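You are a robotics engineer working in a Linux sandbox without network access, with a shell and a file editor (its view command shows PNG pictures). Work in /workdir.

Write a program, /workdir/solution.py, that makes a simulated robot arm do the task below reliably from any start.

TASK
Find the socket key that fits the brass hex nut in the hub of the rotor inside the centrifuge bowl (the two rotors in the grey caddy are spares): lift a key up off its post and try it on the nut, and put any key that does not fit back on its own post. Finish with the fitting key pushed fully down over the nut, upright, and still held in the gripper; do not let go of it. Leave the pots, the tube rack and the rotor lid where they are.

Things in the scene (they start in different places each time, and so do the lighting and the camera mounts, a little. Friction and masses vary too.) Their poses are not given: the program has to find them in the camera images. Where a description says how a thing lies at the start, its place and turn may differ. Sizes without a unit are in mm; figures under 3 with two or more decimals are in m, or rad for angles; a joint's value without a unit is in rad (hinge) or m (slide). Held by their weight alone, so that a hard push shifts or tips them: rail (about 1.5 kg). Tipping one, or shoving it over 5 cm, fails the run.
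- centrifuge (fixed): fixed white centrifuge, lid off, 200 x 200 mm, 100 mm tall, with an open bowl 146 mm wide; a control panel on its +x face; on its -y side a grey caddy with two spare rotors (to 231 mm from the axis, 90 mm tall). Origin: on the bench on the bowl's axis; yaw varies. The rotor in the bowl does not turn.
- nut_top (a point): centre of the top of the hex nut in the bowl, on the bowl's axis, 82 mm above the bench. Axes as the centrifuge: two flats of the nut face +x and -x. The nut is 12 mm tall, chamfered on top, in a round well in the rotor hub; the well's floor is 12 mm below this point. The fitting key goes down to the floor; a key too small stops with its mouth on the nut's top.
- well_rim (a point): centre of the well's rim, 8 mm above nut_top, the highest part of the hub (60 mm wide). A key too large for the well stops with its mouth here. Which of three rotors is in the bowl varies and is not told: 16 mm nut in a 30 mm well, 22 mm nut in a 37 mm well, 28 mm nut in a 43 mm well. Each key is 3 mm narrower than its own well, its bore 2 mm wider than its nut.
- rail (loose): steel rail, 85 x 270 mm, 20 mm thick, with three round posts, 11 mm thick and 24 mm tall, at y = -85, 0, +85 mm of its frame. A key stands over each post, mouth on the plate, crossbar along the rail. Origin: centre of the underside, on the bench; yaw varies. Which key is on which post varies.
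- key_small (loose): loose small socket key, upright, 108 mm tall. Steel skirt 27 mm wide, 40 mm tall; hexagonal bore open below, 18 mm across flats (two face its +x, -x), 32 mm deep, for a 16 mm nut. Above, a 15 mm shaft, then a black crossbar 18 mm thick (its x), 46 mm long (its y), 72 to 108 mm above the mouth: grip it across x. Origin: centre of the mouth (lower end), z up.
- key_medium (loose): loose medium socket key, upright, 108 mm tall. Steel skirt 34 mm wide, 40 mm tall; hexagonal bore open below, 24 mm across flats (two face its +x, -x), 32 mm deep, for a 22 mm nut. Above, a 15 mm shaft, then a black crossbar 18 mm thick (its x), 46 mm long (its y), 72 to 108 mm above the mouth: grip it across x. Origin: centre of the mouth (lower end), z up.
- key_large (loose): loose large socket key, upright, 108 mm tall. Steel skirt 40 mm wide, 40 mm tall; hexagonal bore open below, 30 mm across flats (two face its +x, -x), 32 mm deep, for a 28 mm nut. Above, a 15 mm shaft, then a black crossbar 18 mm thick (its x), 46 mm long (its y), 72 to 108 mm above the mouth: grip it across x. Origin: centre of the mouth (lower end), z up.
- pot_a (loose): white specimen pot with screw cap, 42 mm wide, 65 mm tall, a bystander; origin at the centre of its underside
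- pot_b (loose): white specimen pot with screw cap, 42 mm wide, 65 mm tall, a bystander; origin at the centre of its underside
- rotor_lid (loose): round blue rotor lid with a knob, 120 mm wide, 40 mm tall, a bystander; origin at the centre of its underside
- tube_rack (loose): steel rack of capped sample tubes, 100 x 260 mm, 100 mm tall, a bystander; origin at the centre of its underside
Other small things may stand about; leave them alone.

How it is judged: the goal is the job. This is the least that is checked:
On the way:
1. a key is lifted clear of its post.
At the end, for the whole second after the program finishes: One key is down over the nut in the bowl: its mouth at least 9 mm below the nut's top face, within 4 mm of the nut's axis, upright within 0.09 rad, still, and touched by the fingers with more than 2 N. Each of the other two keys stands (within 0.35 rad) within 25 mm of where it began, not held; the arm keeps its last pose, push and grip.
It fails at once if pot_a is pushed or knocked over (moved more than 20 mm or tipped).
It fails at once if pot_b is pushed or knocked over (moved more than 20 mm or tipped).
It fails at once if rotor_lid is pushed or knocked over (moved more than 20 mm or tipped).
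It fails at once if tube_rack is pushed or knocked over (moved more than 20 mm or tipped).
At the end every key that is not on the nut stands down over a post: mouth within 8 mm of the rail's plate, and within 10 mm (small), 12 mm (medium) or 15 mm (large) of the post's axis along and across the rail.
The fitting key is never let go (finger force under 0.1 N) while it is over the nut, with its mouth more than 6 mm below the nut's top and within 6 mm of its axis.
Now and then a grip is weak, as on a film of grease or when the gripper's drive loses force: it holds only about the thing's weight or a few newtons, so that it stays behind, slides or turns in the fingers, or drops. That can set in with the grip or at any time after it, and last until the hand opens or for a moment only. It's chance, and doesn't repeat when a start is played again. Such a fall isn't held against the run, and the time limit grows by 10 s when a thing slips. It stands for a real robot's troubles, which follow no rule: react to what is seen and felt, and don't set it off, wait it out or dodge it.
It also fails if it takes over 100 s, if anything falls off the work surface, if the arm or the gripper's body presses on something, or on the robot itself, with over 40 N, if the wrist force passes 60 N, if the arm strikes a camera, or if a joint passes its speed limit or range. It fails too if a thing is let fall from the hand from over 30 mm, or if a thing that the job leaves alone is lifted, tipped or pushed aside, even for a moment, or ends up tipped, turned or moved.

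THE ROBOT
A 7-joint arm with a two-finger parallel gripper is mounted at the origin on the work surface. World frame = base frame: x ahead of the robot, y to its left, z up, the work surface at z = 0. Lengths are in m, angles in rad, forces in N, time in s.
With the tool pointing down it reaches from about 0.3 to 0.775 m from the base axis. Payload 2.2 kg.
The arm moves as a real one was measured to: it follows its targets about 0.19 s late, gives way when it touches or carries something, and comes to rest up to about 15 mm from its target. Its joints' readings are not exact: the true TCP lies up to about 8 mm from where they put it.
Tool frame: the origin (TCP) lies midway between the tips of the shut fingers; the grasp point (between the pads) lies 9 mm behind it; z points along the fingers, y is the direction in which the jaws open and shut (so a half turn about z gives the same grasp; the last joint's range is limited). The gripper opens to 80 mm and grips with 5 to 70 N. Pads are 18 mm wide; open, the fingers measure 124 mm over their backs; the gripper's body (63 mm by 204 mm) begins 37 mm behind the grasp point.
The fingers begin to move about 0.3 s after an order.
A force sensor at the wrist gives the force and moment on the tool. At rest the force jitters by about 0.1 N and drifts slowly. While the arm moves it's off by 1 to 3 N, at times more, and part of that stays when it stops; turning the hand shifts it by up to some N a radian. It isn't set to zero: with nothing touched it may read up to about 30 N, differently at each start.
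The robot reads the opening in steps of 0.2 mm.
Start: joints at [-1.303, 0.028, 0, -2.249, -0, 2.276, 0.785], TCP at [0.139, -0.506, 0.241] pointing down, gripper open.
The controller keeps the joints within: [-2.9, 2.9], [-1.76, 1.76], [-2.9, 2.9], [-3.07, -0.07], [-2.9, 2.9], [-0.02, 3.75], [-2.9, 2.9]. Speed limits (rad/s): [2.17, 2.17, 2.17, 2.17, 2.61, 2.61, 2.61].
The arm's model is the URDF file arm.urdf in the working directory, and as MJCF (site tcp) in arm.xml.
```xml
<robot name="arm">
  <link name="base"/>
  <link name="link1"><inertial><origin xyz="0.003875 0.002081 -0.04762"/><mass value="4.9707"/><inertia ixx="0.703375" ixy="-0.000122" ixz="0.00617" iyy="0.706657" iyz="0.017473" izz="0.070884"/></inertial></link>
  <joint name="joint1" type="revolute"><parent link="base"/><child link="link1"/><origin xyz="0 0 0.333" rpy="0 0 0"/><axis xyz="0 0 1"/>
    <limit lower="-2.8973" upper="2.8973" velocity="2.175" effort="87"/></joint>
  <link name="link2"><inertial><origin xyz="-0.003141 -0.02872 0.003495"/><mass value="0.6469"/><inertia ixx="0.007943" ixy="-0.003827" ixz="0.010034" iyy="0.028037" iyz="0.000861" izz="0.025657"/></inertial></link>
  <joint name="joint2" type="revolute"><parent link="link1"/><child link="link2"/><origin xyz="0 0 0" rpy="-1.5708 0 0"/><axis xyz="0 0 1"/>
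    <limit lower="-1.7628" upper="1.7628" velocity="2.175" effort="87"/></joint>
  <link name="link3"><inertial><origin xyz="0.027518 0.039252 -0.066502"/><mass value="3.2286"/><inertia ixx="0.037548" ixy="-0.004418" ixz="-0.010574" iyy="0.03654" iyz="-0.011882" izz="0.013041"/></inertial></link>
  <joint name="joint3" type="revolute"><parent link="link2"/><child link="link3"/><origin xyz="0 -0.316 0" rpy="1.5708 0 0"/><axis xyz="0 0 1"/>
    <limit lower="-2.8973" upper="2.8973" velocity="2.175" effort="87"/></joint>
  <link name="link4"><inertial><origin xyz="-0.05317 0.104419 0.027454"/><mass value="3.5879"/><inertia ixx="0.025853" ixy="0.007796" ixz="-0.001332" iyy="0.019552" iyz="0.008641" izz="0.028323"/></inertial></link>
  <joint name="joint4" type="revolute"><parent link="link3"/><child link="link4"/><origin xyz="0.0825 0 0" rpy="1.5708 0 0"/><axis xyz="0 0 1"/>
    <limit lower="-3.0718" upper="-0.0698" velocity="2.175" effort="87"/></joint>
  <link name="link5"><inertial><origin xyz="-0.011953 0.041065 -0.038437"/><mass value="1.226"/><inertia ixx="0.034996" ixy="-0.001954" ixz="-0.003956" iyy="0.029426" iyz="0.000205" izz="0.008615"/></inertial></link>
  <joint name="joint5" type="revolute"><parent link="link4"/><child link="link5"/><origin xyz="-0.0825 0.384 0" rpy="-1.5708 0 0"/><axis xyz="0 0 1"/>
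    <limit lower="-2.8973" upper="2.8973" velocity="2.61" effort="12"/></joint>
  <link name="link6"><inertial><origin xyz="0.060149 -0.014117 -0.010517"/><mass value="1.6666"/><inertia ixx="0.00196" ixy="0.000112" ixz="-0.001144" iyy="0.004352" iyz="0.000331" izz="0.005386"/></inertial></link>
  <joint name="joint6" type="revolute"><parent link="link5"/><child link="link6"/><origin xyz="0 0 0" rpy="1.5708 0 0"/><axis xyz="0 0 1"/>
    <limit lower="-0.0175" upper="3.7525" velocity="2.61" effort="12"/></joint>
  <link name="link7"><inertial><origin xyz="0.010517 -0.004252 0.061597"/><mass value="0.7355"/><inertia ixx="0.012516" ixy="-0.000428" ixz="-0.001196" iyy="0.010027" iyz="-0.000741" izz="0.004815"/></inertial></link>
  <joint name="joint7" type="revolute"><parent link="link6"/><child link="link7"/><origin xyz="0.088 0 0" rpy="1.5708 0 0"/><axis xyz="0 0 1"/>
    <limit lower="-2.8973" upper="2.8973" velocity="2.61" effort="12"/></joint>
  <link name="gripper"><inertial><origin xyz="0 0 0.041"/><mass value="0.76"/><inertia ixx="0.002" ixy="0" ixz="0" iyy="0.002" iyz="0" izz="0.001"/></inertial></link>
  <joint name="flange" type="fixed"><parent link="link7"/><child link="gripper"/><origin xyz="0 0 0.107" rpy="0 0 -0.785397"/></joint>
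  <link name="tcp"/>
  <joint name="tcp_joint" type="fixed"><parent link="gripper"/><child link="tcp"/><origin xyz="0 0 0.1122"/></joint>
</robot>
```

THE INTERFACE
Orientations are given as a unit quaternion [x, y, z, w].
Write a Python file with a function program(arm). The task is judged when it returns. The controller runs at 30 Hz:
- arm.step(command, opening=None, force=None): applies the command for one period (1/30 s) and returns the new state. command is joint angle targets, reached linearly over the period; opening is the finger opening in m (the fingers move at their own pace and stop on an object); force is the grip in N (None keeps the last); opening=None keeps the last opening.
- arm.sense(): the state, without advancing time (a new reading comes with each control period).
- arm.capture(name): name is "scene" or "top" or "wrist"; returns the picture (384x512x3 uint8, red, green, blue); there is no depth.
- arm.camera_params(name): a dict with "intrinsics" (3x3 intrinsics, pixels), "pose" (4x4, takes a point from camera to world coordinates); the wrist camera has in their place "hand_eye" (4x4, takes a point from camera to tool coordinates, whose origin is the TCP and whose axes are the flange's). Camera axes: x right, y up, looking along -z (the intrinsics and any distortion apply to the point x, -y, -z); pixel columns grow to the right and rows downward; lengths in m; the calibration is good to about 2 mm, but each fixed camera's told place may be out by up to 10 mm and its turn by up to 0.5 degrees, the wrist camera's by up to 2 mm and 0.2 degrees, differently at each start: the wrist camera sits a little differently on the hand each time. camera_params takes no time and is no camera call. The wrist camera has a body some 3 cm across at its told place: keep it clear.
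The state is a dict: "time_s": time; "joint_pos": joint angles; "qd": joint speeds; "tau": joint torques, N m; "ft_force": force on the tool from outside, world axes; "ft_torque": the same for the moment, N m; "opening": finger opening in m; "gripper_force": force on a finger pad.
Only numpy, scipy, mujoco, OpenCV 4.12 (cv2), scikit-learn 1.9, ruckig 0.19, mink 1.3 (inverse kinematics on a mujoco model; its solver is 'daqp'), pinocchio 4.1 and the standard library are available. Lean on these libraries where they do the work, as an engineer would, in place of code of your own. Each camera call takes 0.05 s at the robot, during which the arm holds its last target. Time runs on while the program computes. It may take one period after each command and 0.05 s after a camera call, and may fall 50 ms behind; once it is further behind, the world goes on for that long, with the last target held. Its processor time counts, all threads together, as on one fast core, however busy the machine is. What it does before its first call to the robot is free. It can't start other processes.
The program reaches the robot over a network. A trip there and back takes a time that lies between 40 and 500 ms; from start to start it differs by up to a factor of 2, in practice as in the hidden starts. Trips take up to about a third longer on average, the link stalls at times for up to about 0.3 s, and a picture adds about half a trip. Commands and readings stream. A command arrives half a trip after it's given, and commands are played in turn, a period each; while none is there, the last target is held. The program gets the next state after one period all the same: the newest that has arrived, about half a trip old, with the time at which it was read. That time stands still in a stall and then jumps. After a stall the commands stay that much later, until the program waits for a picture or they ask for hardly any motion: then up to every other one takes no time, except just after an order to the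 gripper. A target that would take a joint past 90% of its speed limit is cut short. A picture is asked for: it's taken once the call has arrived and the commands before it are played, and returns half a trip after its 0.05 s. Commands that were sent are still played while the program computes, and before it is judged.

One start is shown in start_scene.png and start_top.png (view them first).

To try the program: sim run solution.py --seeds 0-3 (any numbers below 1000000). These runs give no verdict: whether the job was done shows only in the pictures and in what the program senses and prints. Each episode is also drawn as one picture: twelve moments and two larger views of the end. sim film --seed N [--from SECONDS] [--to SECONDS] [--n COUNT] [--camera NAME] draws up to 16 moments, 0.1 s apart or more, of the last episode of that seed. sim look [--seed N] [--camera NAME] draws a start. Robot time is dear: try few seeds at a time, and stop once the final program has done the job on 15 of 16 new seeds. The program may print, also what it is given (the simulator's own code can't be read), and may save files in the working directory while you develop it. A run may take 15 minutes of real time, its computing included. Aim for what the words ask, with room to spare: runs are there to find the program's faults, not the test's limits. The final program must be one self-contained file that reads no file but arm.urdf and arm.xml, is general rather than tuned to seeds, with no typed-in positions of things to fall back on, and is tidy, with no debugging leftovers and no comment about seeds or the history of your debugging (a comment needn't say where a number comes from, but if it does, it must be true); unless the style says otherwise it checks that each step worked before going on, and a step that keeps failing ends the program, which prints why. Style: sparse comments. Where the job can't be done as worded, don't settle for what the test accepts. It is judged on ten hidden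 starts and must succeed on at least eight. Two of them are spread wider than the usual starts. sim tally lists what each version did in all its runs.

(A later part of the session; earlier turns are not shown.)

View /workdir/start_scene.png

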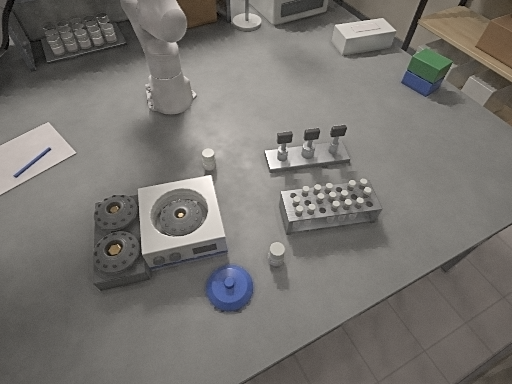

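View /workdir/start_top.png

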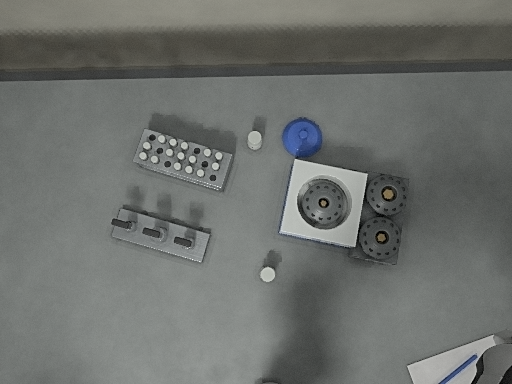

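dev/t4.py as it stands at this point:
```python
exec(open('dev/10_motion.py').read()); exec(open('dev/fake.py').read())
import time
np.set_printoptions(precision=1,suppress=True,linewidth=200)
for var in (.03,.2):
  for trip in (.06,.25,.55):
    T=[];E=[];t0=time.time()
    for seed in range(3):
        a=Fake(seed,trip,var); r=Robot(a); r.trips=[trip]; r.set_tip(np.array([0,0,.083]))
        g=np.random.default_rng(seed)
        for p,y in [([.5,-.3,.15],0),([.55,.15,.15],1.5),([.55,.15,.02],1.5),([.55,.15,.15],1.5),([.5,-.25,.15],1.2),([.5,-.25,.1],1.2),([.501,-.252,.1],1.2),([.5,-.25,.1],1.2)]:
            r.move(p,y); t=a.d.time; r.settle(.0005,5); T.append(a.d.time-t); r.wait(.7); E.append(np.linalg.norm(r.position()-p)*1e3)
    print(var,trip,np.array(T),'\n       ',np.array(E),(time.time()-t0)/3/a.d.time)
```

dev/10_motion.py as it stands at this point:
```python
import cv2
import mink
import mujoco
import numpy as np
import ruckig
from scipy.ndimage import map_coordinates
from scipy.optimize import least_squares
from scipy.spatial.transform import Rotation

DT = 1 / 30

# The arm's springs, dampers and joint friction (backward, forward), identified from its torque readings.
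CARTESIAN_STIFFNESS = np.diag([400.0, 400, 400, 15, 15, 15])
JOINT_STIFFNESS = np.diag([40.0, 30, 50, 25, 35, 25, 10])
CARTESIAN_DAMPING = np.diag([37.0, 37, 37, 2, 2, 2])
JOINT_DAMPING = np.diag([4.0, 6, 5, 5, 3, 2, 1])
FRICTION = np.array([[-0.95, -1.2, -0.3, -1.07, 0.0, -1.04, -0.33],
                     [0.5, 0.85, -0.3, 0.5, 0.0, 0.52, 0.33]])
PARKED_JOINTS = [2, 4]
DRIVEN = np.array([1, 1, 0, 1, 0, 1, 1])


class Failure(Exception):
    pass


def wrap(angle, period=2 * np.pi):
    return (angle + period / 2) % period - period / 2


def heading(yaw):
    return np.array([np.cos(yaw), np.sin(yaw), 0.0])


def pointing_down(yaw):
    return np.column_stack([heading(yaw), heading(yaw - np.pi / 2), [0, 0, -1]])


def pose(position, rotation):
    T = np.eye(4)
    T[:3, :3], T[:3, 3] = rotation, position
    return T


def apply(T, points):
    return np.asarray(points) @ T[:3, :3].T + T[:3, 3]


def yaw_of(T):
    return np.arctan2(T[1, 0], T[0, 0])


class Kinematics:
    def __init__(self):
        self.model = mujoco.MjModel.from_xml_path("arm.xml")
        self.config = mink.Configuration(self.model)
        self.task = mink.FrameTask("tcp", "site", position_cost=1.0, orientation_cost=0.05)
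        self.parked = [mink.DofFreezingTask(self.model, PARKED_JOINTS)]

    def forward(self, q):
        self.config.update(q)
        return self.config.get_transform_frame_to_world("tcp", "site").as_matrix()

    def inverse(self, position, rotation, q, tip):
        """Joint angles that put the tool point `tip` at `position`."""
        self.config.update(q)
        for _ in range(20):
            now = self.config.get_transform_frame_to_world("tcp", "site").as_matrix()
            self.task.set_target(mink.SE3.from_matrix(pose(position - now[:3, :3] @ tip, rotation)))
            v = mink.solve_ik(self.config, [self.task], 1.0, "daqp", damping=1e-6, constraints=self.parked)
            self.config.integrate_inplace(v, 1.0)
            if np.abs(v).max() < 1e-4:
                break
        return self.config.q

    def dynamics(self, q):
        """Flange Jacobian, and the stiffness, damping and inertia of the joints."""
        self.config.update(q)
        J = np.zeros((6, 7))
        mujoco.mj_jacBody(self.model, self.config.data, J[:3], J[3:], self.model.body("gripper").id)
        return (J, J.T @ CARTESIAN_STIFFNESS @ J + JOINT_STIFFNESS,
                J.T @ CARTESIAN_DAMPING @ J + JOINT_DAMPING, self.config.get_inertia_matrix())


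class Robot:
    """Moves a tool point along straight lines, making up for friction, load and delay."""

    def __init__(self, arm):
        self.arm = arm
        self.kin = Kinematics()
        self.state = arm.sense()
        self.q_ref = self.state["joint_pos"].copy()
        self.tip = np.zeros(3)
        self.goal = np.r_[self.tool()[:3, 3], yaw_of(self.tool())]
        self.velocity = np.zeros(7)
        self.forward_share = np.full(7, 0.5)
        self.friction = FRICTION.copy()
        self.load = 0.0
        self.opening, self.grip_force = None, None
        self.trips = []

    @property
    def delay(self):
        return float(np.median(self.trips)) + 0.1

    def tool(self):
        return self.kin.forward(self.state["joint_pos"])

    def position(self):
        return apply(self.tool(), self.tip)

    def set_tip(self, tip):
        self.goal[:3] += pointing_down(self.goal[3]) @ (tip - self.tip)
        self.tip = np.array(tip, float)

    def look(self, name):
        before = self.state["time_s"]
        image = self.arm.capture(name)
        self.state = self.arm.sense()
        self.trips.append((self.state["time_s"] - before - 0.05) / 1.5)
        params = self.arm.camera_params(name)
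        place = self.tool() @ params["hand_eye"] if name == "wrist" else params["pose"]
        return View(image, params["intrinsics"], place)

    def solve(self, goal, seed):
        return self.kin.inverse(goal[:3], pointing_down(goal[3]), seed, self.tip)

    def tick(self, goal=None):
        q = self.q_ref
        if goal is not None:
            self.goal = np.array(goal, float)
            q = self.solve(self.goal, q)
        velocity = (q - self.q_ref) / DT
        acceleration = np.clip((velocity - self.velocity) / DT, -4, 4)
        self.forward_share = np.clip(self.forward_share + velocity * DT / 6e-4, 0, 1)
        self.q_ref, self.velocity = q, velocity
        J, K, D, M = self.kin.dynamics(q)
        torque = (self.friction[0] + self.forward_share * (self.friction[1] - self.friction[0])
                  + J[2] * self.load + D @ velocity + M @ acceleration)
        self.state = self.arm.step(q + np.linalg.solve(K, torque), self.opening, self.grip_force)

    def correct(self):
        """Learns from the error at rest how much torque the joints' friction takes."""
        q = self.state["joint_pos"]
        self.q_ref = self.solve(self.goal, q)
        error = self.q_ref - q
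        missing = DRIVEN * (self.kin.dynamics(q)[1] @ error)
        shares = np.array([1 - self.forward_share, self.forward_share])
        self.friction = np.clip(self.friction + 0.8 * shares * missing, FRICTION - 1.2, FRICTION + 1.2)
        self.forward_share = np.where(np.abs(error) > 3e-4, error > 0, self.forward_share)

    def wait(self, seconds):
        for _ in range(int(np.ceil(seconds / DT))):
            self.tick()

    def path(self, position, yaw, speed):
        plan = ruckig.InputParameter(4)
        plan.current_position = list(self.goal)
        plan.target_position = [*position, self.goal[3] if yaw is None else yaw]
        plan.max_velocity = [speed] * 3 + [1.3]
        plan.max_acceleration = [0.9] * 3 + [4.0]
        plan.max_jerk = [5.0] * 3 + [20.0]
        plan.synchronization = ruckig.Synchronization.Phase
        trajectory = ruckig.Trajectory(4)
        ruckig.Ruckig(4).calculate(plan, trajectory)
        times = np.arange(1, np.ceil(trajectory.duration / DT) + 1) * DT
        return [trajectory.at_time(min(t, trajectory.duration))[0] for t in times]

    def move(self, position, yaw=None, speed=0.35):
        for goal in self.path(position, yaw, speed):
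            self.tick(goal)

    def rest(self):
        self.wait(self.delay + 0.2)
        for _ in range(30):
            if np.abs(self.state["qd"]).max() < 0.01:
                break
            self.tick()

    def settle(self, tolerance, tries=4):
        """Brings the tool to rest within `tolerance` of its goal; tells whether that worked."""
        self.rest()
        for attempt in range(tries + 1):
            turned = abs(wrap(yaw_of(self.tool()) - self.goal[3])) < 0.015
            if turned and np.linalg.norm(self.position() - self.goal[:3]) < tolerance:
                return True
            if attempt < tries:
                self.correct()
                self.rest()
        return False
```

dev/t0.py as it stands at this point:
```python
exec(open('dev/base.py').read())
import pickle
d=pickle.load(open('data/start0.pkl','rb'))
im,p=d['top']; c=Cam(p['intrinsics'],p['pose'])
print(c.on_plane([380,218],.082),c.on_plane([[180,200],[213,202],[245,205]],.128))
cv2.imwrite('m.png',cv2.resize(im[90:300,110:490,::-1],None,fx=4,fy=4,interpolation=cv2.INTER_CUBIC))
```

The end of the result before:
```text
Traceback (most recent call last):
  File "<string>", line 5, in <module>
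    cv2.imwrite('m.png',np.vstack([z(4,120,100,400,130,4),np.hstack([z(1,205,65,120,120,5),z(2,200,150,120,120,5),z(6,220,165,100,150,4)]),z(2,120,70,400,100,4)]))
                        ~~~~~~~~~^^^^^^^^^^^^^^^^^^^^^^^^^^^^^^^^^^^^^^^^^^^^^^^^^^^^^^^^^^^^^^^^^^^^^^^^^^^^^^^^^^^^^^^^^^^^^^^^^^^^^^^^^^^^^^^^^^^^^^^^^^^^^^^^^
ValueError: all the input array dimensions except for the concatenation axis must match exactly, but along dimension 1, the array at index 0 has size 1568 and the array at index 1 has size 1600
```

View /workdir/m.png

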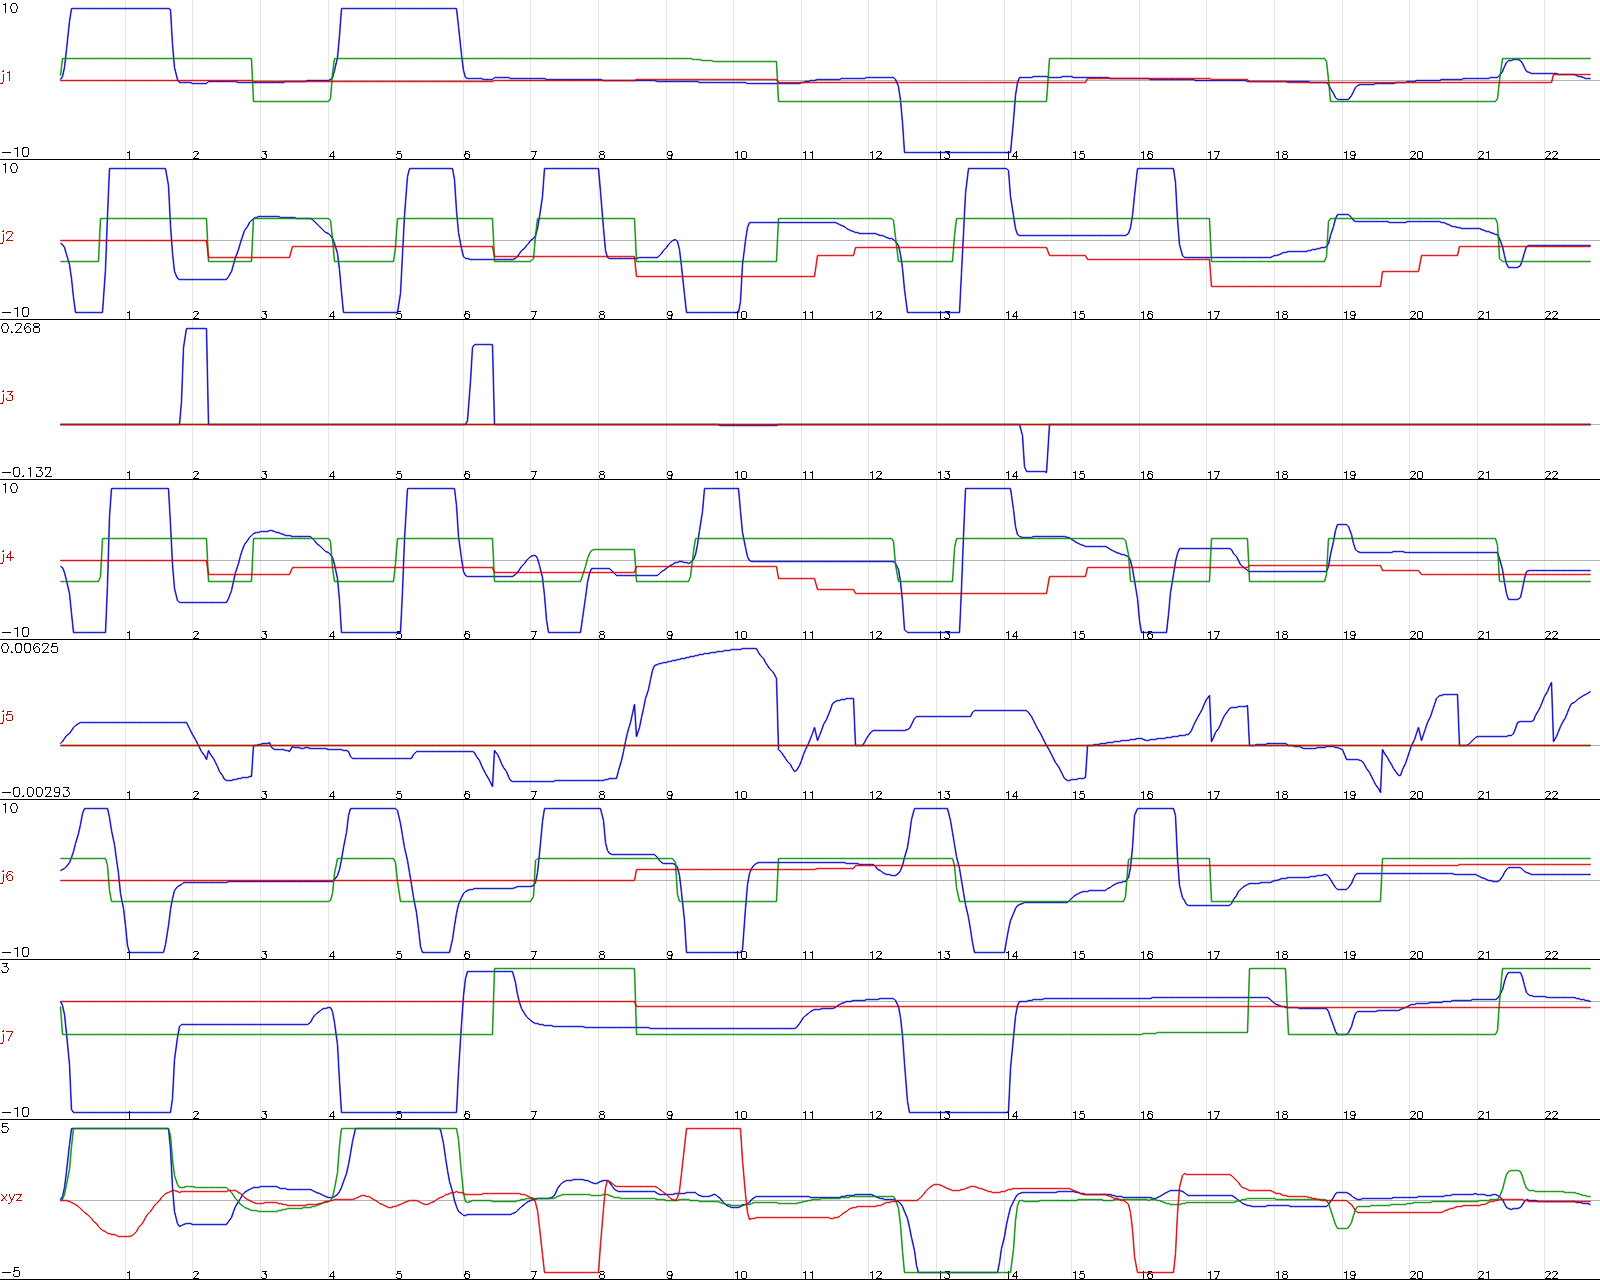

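```bash
cd /workdir; python -c "
import pickle,cv2,numpy as np
l,p=pickle.load(open('data/p1.pkl','rb'))
z=lambda i,x,y,w,h,f: cv2.resize(p[i][0][y:y+h,x:x+w,::-1],None,fx=f,fy=f,interpolation=cv2.INTER_CUBIC)
cv2.imwrite('m.png',np.vstack([z(4,100,100,400,130,4),np.hstack([z(1,205,65,120,120,5),z(2,200,150,120,120,5),z(6,200,165,100,150,4)]),z(2,100,70,400,100,4)]))"
```

View /workdir/m.png

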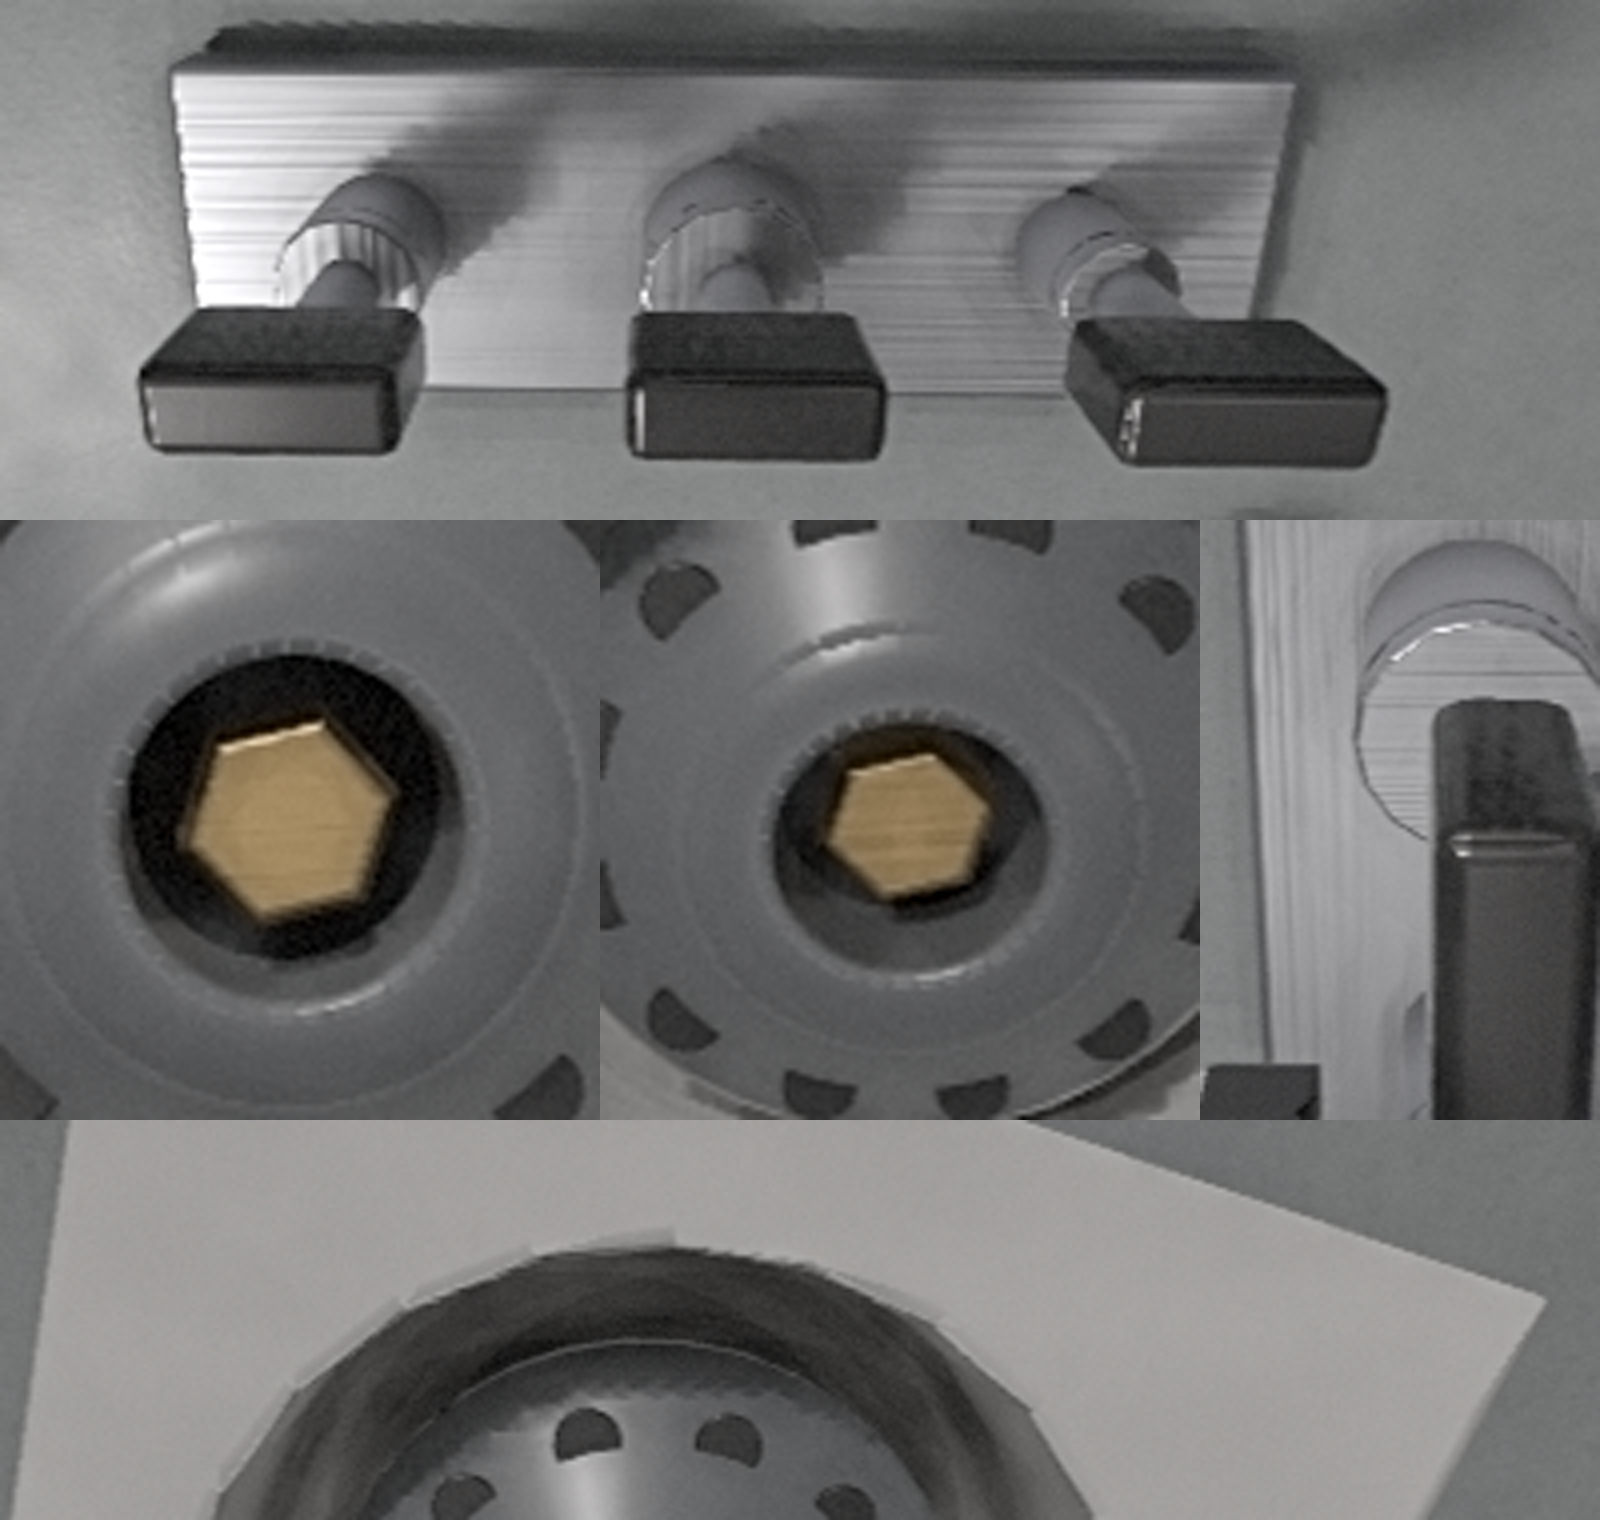

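```bash
cd /workdir; cat > dev/20_vision.py <<'E'
class View:
    """A picture together with the camera that took it."""

    def __init__(self, image, intrinsics, place):
        self.image, self.K, self.place = image.astype(np.float32), np.asarray(intrinsics), np.asarray(place)
        self.eye = self.place[:3, 3]
        self.P = self.K @ np.diag([1.0, -1, -1]) @ np.linalg.inv(self.place)[:3]
        self.gray = cv2.cvtColor(self.image, cv2.COLOR_RGB2GRAY)
        self.shade = np.log(cv2.GaussianBlur(self.gray, (0, 0), 0.7) + 40)

    def project(self, points):
        h = np.asarray(points) @ self.P[:, :3].T + self.P[:, 3]
        return h[..., :2] / h[..., 2:]

    def plan(self, centre, half_width, pixel):
        """The picture resampled on the level plane through `centre`, and the place of each pixel."""
        span = np.arange(-half_width, half_width + pixel / 2, pixel)
        grid = np.stack(np.meshgrid(span, span, [0.0], indexing="ij"), -1)[:, :, 0] + centre
        uv = self.project(grid).astype(np.float32)
        return cv2.remap(self.image, uv, None, cv2.INTER_LINEAR, borderMode=cv2.BORDER_REPLICATE), grid

    def sample(self, channel, uv):
        return map_coordinates(channel, [uv[..., 1], uv[..., 0]], order=1, mode="nearest")

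    def inside(self, uv, margin=4):
        return np.all((uv > margin) & (uv < np.array(self.gray.shape[::-1]) - 1 - margin), axis=-1)


def unit(v):
    return v / np.linalg.norm(v, axis=-1, keepdims=True)


def upright(position, yaw):
    return pose(position, Rotation.from_euler("z", yaw).as_matrix())


def spokes(angles):
    return np.stack([np.cos(angles), np.sin(angles), np.zeros_like(angles)], -1)


def contour(points, tangents, outward, contrast):
    """Rows of point, tangent, outward direction and sign of the brightness step (0: either)."""
    points = np.asarray(points)
    return np.column_stack([points, np.broadcast_to(tangents, points.shape),
                            np.broadcast_to(outward, points.shape), np.full(len(points), contrast)])


def arc(radius, height, angles, contrast):
    return contour(radius * spokes(angles) + [0, 0, height], spokes(angles + np.pi / 2), spokes(angles), contrast)


def polygon(sides, width, height, count, contrast):
    along = np.linspace(-0.8, 0.8, count)[:, None] * width / 2 * np.tan(np.pi / sides)
    return np.vstack([contour(heading(a) * width / 2 + along * heading(a + np.pi / 2) + [0, 0, height],
                              heading(a + np.pi / 2), heading(a), contrast)
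                      for a in np.arange(sides) * 2 * np.pi / sides])


def rod_side(start, end, radius, eye, away_from, count, contrast):
    points = start + np.linspace(0.05, 0.95, count)[:, None] * (end - start)
    normal = unit(np.cross(end - start, start - eye))
    normal *= np.sign(normal @ (start - away_from))
    return contour(points + radius * normal, unit(end - start), normal, contrast)


def crossbar_outline(eye):
    half = BAR_HALF - BAR_ROUNDING
    rows = []
    for axis in range(3):
        i, j = (axis + 1) % 3, (axis + 2) % 3
        for si, sj in ((-1, -1), (-1, 1), (1, -1), (1, 1)):
            corner = np.zeros(3)
            corner[i], corner[j] = si * half[i], sj * half[j]
            sight = eye - BAR_CENTRE - corner
            if (si * sight[i] > 0) != (sj * sight[j] > 0):
                reach = np.eye(3)[axis] * half[axis]
                rows.append(rod_side(BAR_CENTRE + corner - reach, BAR_CENTRE + corner + reach, BAR_ROUNDING,
                                     eye, BAR_CENTRE, int(half[axis] / 0.001) + 2, 1))
    return np.vstack(rows)


def behind_crossbar(points, eye):
    ray = points - eye
    t = (BAR_CENTRE + np.array([[[-1]], [[1]]]) * (BAR_HALF + 0.0015) - eye) / (ray + 1e-12)
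    return t.min(0).max(1) < t.max(0).min(1)


def skirt_outline(size, eye):
    radius = SKIRT_WIDTH[size] / 2
    facing = np.arctan2(eye[1], eye[0])
    rows = np.vstack([arc(radius, 0.0, facing + np.linspace(-1.3, 1.3, 40), 0),
                      arc(radius, SKIRT_HEIGHT, facing + np.linspace(1.4, 2 * np.pi - 1.4, 30), 0)]
                     + [rod_side(np.zeros(3), np.array([0, 0, SKIRT_HEIGHT]), radius, eye,
                                 heading(facing + side), 10, 0) for side in (-np.pi / 2, np.pi / 2)])
    return rows[~behind_crossbar(rows[:, :3], eye)]


def edge_profiles(view, rows, place, offsets):
    """Brightness steps across a contour, at the given pixel offsets from it."""
    points = apply(place, rows[:, :3])
    uv = view.project(points)
    tangent = unit(view.project(points + 1e-4 * rows[:, 3:6] @ place[:3, :3].T) - uv)
    normal = tangent[:, ::-1] * [1, -1]
    outward = view.project(points + 1e-4 * rows[:, 6:9] @ place[:3, :3].T) - uv
    normal *= np.where(np.sum(normal * outward, 1) < 0, -1, 1)[:, None]
    at = uv[:, None] + offsets[:, None] * normal[:, None]
    step = sum(view.sample(view.shade, at + s * tangent[:, None] + 0.7 * normal[:, None])
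               - view.sample(view.shade, at + s * tangent[:, None] - 0.7 * normal[:, None]) for s in (-1, 0, 1)) / 3
    step = np.where(rows[:, 9:] == 0, np.abs(step), step * rows[:, 9:])
    return uv, normal, step * view.inside(uv)[:, None]


def fit(view, outline, guess, freedom, reaches):
    """Fits a pose to the picture's edges; returns it with the share of the outline found there.

    `freedom` is how far the guess may be out along and about its own axes.
    """
    def moved(x):
        return guess @ pose(x[:3] * freedom[:3], Rotation.from_rotvec(x[3:] * freedom[3:]).as_matrix())

    x, freedom = np.zeros(6), np.asarray(freedom)
    for reach in reaches:
        place = moved(x)
        rows = outline(apply(np.linalg.inv(place), view.eye))
        offsets = np.arange(-reach, reach + 0.1, 0.25)
        uv, normal, step = edge_profiles(view, rows, place, offsets)
        best = np.argmax(step * np.exp(-0.5 * (offsets / reach) ** 2), 1)
        weight = np.clip(step[np.arange(len(rows)), best] / 0.06 - 0.25, 0, 1) * (np.abs(offsets[best]) < reach)
        target = uv + offsets[best, None] * normal

        def misses(x):
            return np.sum((view.project(apply(moved(x), rows[:, :3])) - target) * normal, 1)

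        x = least_squares(lambda x: np.r_[np.sqrt(weight) * np.arcsinh(misses(x) * 4 / reach), x],
                          x, method="lm", max_nfev=60).x
    found = (weight > 0.1) & (np.abs(misses(x)) < 0.9)
    return moved(x), found.sum() / max(view.inside(uv).sum(), len(rows) / 3)


def brass(image):
    red, green, blue = np.moveaxis(image, -1, 0)
    return (red - blue > 0.22 * red + 4) & (red > green) & (green > blue) & (green > 0.6 * red) & (red > 70)


def blobs(mask, smallest, largest):
    count, labels, stats, _ = cv2.connectedComponentsWithStats(mask.astype(np.uint8))
    return [labels == i for i in range(1, count) if smallest <= stats[i, cv2.CC_STAT_AREA] <= largest]


def spot_nut(view):
    """Rough place of the brass spot that has the white lid-less deck all round it."""
    image, grid = view.plan([0.4, 0, NUT_TOP], 0.7, 0.002)
    spots = [grid[blob].mean(0) for blob in blobs(brass(image), 12, 300)]
    ring = np.vstack([r * spokes(np.linspace(0, 2 * np.pi, 48)) + [0, 0, DECK - NUT_TOP] for r in (0.083, 0.091)])

    def whiteness(spot):
        return np.percentile(view.sample(view.image.min(2), view.project(spot + ring)), 20)

    spots = [s for s in spots if REACH[0] < np.hypot(*s[:2]) < REACH[1]]
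    return max(spots, key=whiteness) if spots else None


def spot_keys(view, centre, half_width, yaws, pixel):
    """Rough poses of three dark bars in a row, a post apart."""
    image, grid = view.plan([*centre[:2], RAIL_TOP + BAR_CENTRE[2]], half_width, pixel)
    shade = np.log(image.max(2) + 10)
    size = shade.shape[::-1]

    def shifted(a, dx, dy):
        return cv2.warpAffine(a, np.float32([[1, 0, -dy / pixel], [0, 1, -dx / pixel]]), size,
                              borderMode=cv2.BORDER_REPLICATE)

    best = (-np.inf, None, None)
    for yaw in yaws:
        turn = cv2.getRotationMatrix2D(((size[0] - 1) / 2,) * 2, -np.degrees(yaw), 1)
        turned = cv2.warpAffine(shade, turn, size, borderMode=cv2.BORDER_REPLICATE)
        strip = cv2.blur(turned, (int(0.036 / pixel) | 1, int(0.010 / pixel) | 1))
        bar = np.minimum(shifted(strip, -0.024, 0), shifted(strip, 0.024, 0)) - strip
        bar = cv2.dilate(bar, np.ones((3, 3))) * 0.7 + bar * 0.3
        three = [shifted(bar, 0, y) for y in POSTS]
        score = np.min(three, 0) + 0.5 * np.mean(three, 0)
        cell = np.unravel_index(score.argmax(), score.shape)
        if score[cell] > best[0]:
            best = (score[cell], grid[cell] - grid.mean((0, 1)), yaw)
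    score, offset, yaw = best
    middle = apply(upright([*centre[:2], RAIL_TOP], yaw), offset)
    return upright(middle, yaw), score
E
python - <<'E'
s=open('/workdir/dev/10_motion.py').read()
s=s.replace('''DT = 1 / 30
''','''DT = 1 / 30
REACH = (0.28, 0.8)

SIZES = ("small", "medium", "large")
NUT_WIDTH = (0.016, 0.022, 0.028)
WELL_WIDTH = (0.030, 0.037, 0.043)
SKIRT_WIDTH = (0.027, 0.034, 0.040)
SKIRT_HEIGHT = 0.040
BAR_CENTRE = np.array([0, 0, 0.090])
BAR_HALF = np.array([0.009, 0.023, 0.018])
BAR_ROUNDING = 0.003
NUT_TOP, DECK, RAIL_TOP = 0.082, 0.100, 0.020
RIM_ABOVE_NUT, FLOOR_BELOW_NUT = 0.008, 0.012
POSTS = (-0.085, 0.0, 0.085)
''')
s=s.replace('''        q = self.q_ref
        if goal is not None:
            self.goal = np.array(goal, float)
            q = self.solve(self.goal, q)
        velocity = (q - self.q_ref) / DT
        acceleration = np.clip((velocity - self.velocity) / DT, -4, 4)
        self.forward_share = np.clip(self.forward_share + velocity * DT / 6e-4, 0, 1)
        self.q_ref, self.velocity = q, velocity
''','''        q = self.q_ref
        if goal is not None:
            self.goal = np.array(goal, float)
            self.q_ref = self.solve(self.goal, q)
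        ahead = (self.q_ref - q) / DT
        velocity = (ahead + self.velocity) / 2
        acceleration = np.clip((ahead - self.velocity) / DT, -4, 4)
        self.velocity = ahead
        self.forward_share = np.clip(self.forward_share + ahead * DT / 6e-4, 0, 1)
''')
open('/workdir/dev/10_motion.py','w').write(s)
E
python dev/t4.py
cat > dev/lib.py <<'E'
import pickle,time,glob,sys
for f in ['10_motion','20_vision']: exec(open(f'/workdir/dev/{f}.py').read())
np.set_printoptions(precision=4,suppress=True,linewidth=200)
def draw(view,items,f=3,box=None):
    im=cv2.resize(view.image.astype(np.uint8)[...,::-1],None,fx=f,fy=f,interpolation=cv2.INTER_CUBIC)
    for outline,place in items:
        rows=outline(apply(np.linalg.inv(place),view.eye))
        for u in view.project(apply(place,rows[:,:3])): cv2.circle(im,tuple(((u+.5)*f*16-8).astype(int)),12,(0,0,255),-1,cv2.LINE_AA,4)
    if box is not None:
        x,y,w,h=box; x=int(np.clip(x,0,512-w)); y=int(np.clip(y,0,384-h)); im=im[y*f:(y+h)*f,x*f:(x+w)*f]
    return im
def sheet(ims,n,fn='m.png'):
    ims=list(ims)+[ims[0]*0]*(-len(ims)%n)
    cv2.imwrite(fn,np.vstack([np.hstack(ims[i:i+n]) for i in range(0,len(ims),n)]))
E
cat > dev/t6.py <<'E'
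exec(open('dev/lib.py').read())
d=pickle.load(open('data/start0.pkl','rb')); p=d['top'][1]
ims=[]
for i in range(1,13):
    v=View(cv2.imread(f'pics/look_{i}.png')[...,::-1],p['intrinsics'],p['pose'])
    t=time.process_time(); n=spot_nut(v); t1=time.process_time()
    r,s=spot_keys(v,[.45,0],.6,np.arange(-np.pi/2,np.pi/2,.06),.003)
    print(n,r[:3,3],yaw_of(r),s,t1-t,time.process_time()-t1)
    ims.append(draw(v,[(crossbar_outline,r@upright([0,y,0],0)) for y in POSTS]+[(lambda e:polygon(6,.03,0,5,0),upright(n,0))],1))
sheet(ims,3)
E
python dev/t6.py
```

View /workdir/m.png

```text
0.03 0.06 [0.4 0.4 0.4 0.7 0.4 0.4 0.4 0.7 0.4 0.4 0.7 0.4 0.4 0.4 0.4 0.4 0.4 0.4 0.7 0.4 0.4 0.4 0.4 0.4] 
        [0.4 0.3 0.5 0.1 0.2 0.5 0.2 0.1 0.4 0.3 0.2 0.4 0.4 0.4 0.5 0.4 0.5 0.4 0.2 0.3 0.2 0.4 0.2 0.3] 0.04743502089513152
0.03 0.25 [0.6 0.6 0.6 1.1 0.6 0.6 0.6 1.1 0.6 0.6 1.1 0.6 0.6 0.6 0.6 1.1 0.6 0.6 1.1 0.6 0.6 0.6 0.6 0.6] 
        [0.4 0.3 0.5 0.1 0.2 0.5 0.2 0.1 0.4 0.3 0.2 0.4 0.4 0.4 0.5 0.1 0.5 0.4 0.2 0.3 0.2 0.4 0.2 0.3] 0.05207634305038894
0.03 0.55 [0.9 0.9 1.7 0.9 0.9 0.9 0.9 0.9 0.9 0.9 1.7 0.9 0.9 0.9 0.9 1.7 0.9 0.9 1.7 0.9 0.9 0.9 0.9 0.9] 
        [0.4 0.3 0.2 0.4 0.2 0.5 0.2 0.4 0.4 0.3 0.2 0.4 0.4 0.4 0.5 0.1 0.5 0.4 0.2 0.4 0.2 0.4 0.2 0.3] 0.05223151740678719
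0.2 0.06 [1.1 0.4 1.1 0.4 0.4 0.4 0.4 0.4 0.7 0.4 0.7 0.7 0.4 0.4 0.4 0.7 0.8 0.4 0.4 0.4 0.4 0.7 0.4 0.4] 
        [0.3 0.2 0.3 0.3 0.3 0.5 0.2 0.3 0.3 0.2 0.5 0.3 0.2 0.3 0.3 0.1 0.5 0.3 0.4 0.5 0.4 0.2 0.2 0.2] 0.056480997699801756
0.2 0.25 [1.7 0.6 1.7 0.6 0.6 0.6 0.6 0.6 1.1 0.6 1.1 1.1 0.6 0.6 0.6 1.1 1.1 0.6 0.6 0.6 0.6 1.1 0.6 0.6] 
        [0.3 0.2 0.3 0.3 0.3 0.5 0.2 0.4 0.3 0.2 0.5 0.3 0.2 0.3 0.3 0.1 0.5 0.3 0.4 0.5 0.4 0.2 0.2 0.2] 0.052809157613985
0.2 0.55 [2.6 0.9 2.6 0.9 0.9 0.9 0.9 1.7 1.7 0.9 1.7 1.7 0.9 0.9 0.9 1.7 1.8 0.9 0.9 0.9 0.9 1.7 0.9 0.9] 
        [0.3 0.2 0.2 0.5 0.3 0.6 0.2 0.2 0.3 0.2 0.5 0.4 0.2 0.3 0.3 0.1 0.5 0.3 0.4 0.5 0.4 0.1 0.2 0.2] 0.04326762606919914
[ 0.51   -0.3025  0.082 ] [-0.0246 -0.503   0.02  ] 1.4892036732051062 1.7711234 0.1385265979999999 0.711795475
[ 0.4786 -0.2735  0.082 ] [-0.0562 -0.4854  0.02  ] 1.4892036732051062 2.5358 0.08559604100000007 0.6869834309999998
[ 0.4266 -0.2712  0.082 ] [-0.0495 -0.4769  0.02  ] 1.4892036732051062 1.7375958 0.09166208899999972 0.7446636240000002
[ 0.5637 -0.2196  0.082 ] [-0.0094 -0.5012  0.02  ] 1.4892036732051062 1.5320362 0.06360188200000039 0.6918527509999999
[ 0.56   -0.0945  0.082 ] [-0.1614 -0.4828  0.02  ] 1.4892036732051062 1.1903731 0.0834668719999998 0.6758956750000005
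[ 0.5028 -0.1102  0.082 ] [ 0.0031 -0.4962  0.02  ] 1.4892036732051062 1.6682539 0.09239880199999995 0.6692406850000001
[ 0.4679 -0.2086  0.082 ] [-0.0209 -0.4943  0.02  ] 1.4892036732051062 1.7170606 0.05948199400000043 0.5816819769999997
[ 0.5183 -0.2437  0.082 ] [-0.0589 -0.5182  0.02  ] 1.4892036732051062 1.2786744 0.08890664500000067 0.6915366969999992
[ 0.4052 -0.1677  0.082 ] [-0.1574 -0.4711  0.02  ] 1.4892036732051062 2.1879003 0.09557193699999988 0.6877920269999995
[ 0.4873 -0.142   0.082 ] [-0.0383 -0.4868  0.02  ] 1.4892036732051062 1.6122887 0.08619979000000022 0.622096212999999
[ 0.5996 -0.2166  0.082 ] [-0.086  -0.4438  0.02  ] 1.4892036732051062 1.72415 0.0940734230000011 0.6698638429999999
[ 0.4191 -0.3183  0.082 ] [-0.0004 -0.502   0.02  ] 1.4892036732051062 1.5171404 0.10157871100000015 0.6438869709999988
```

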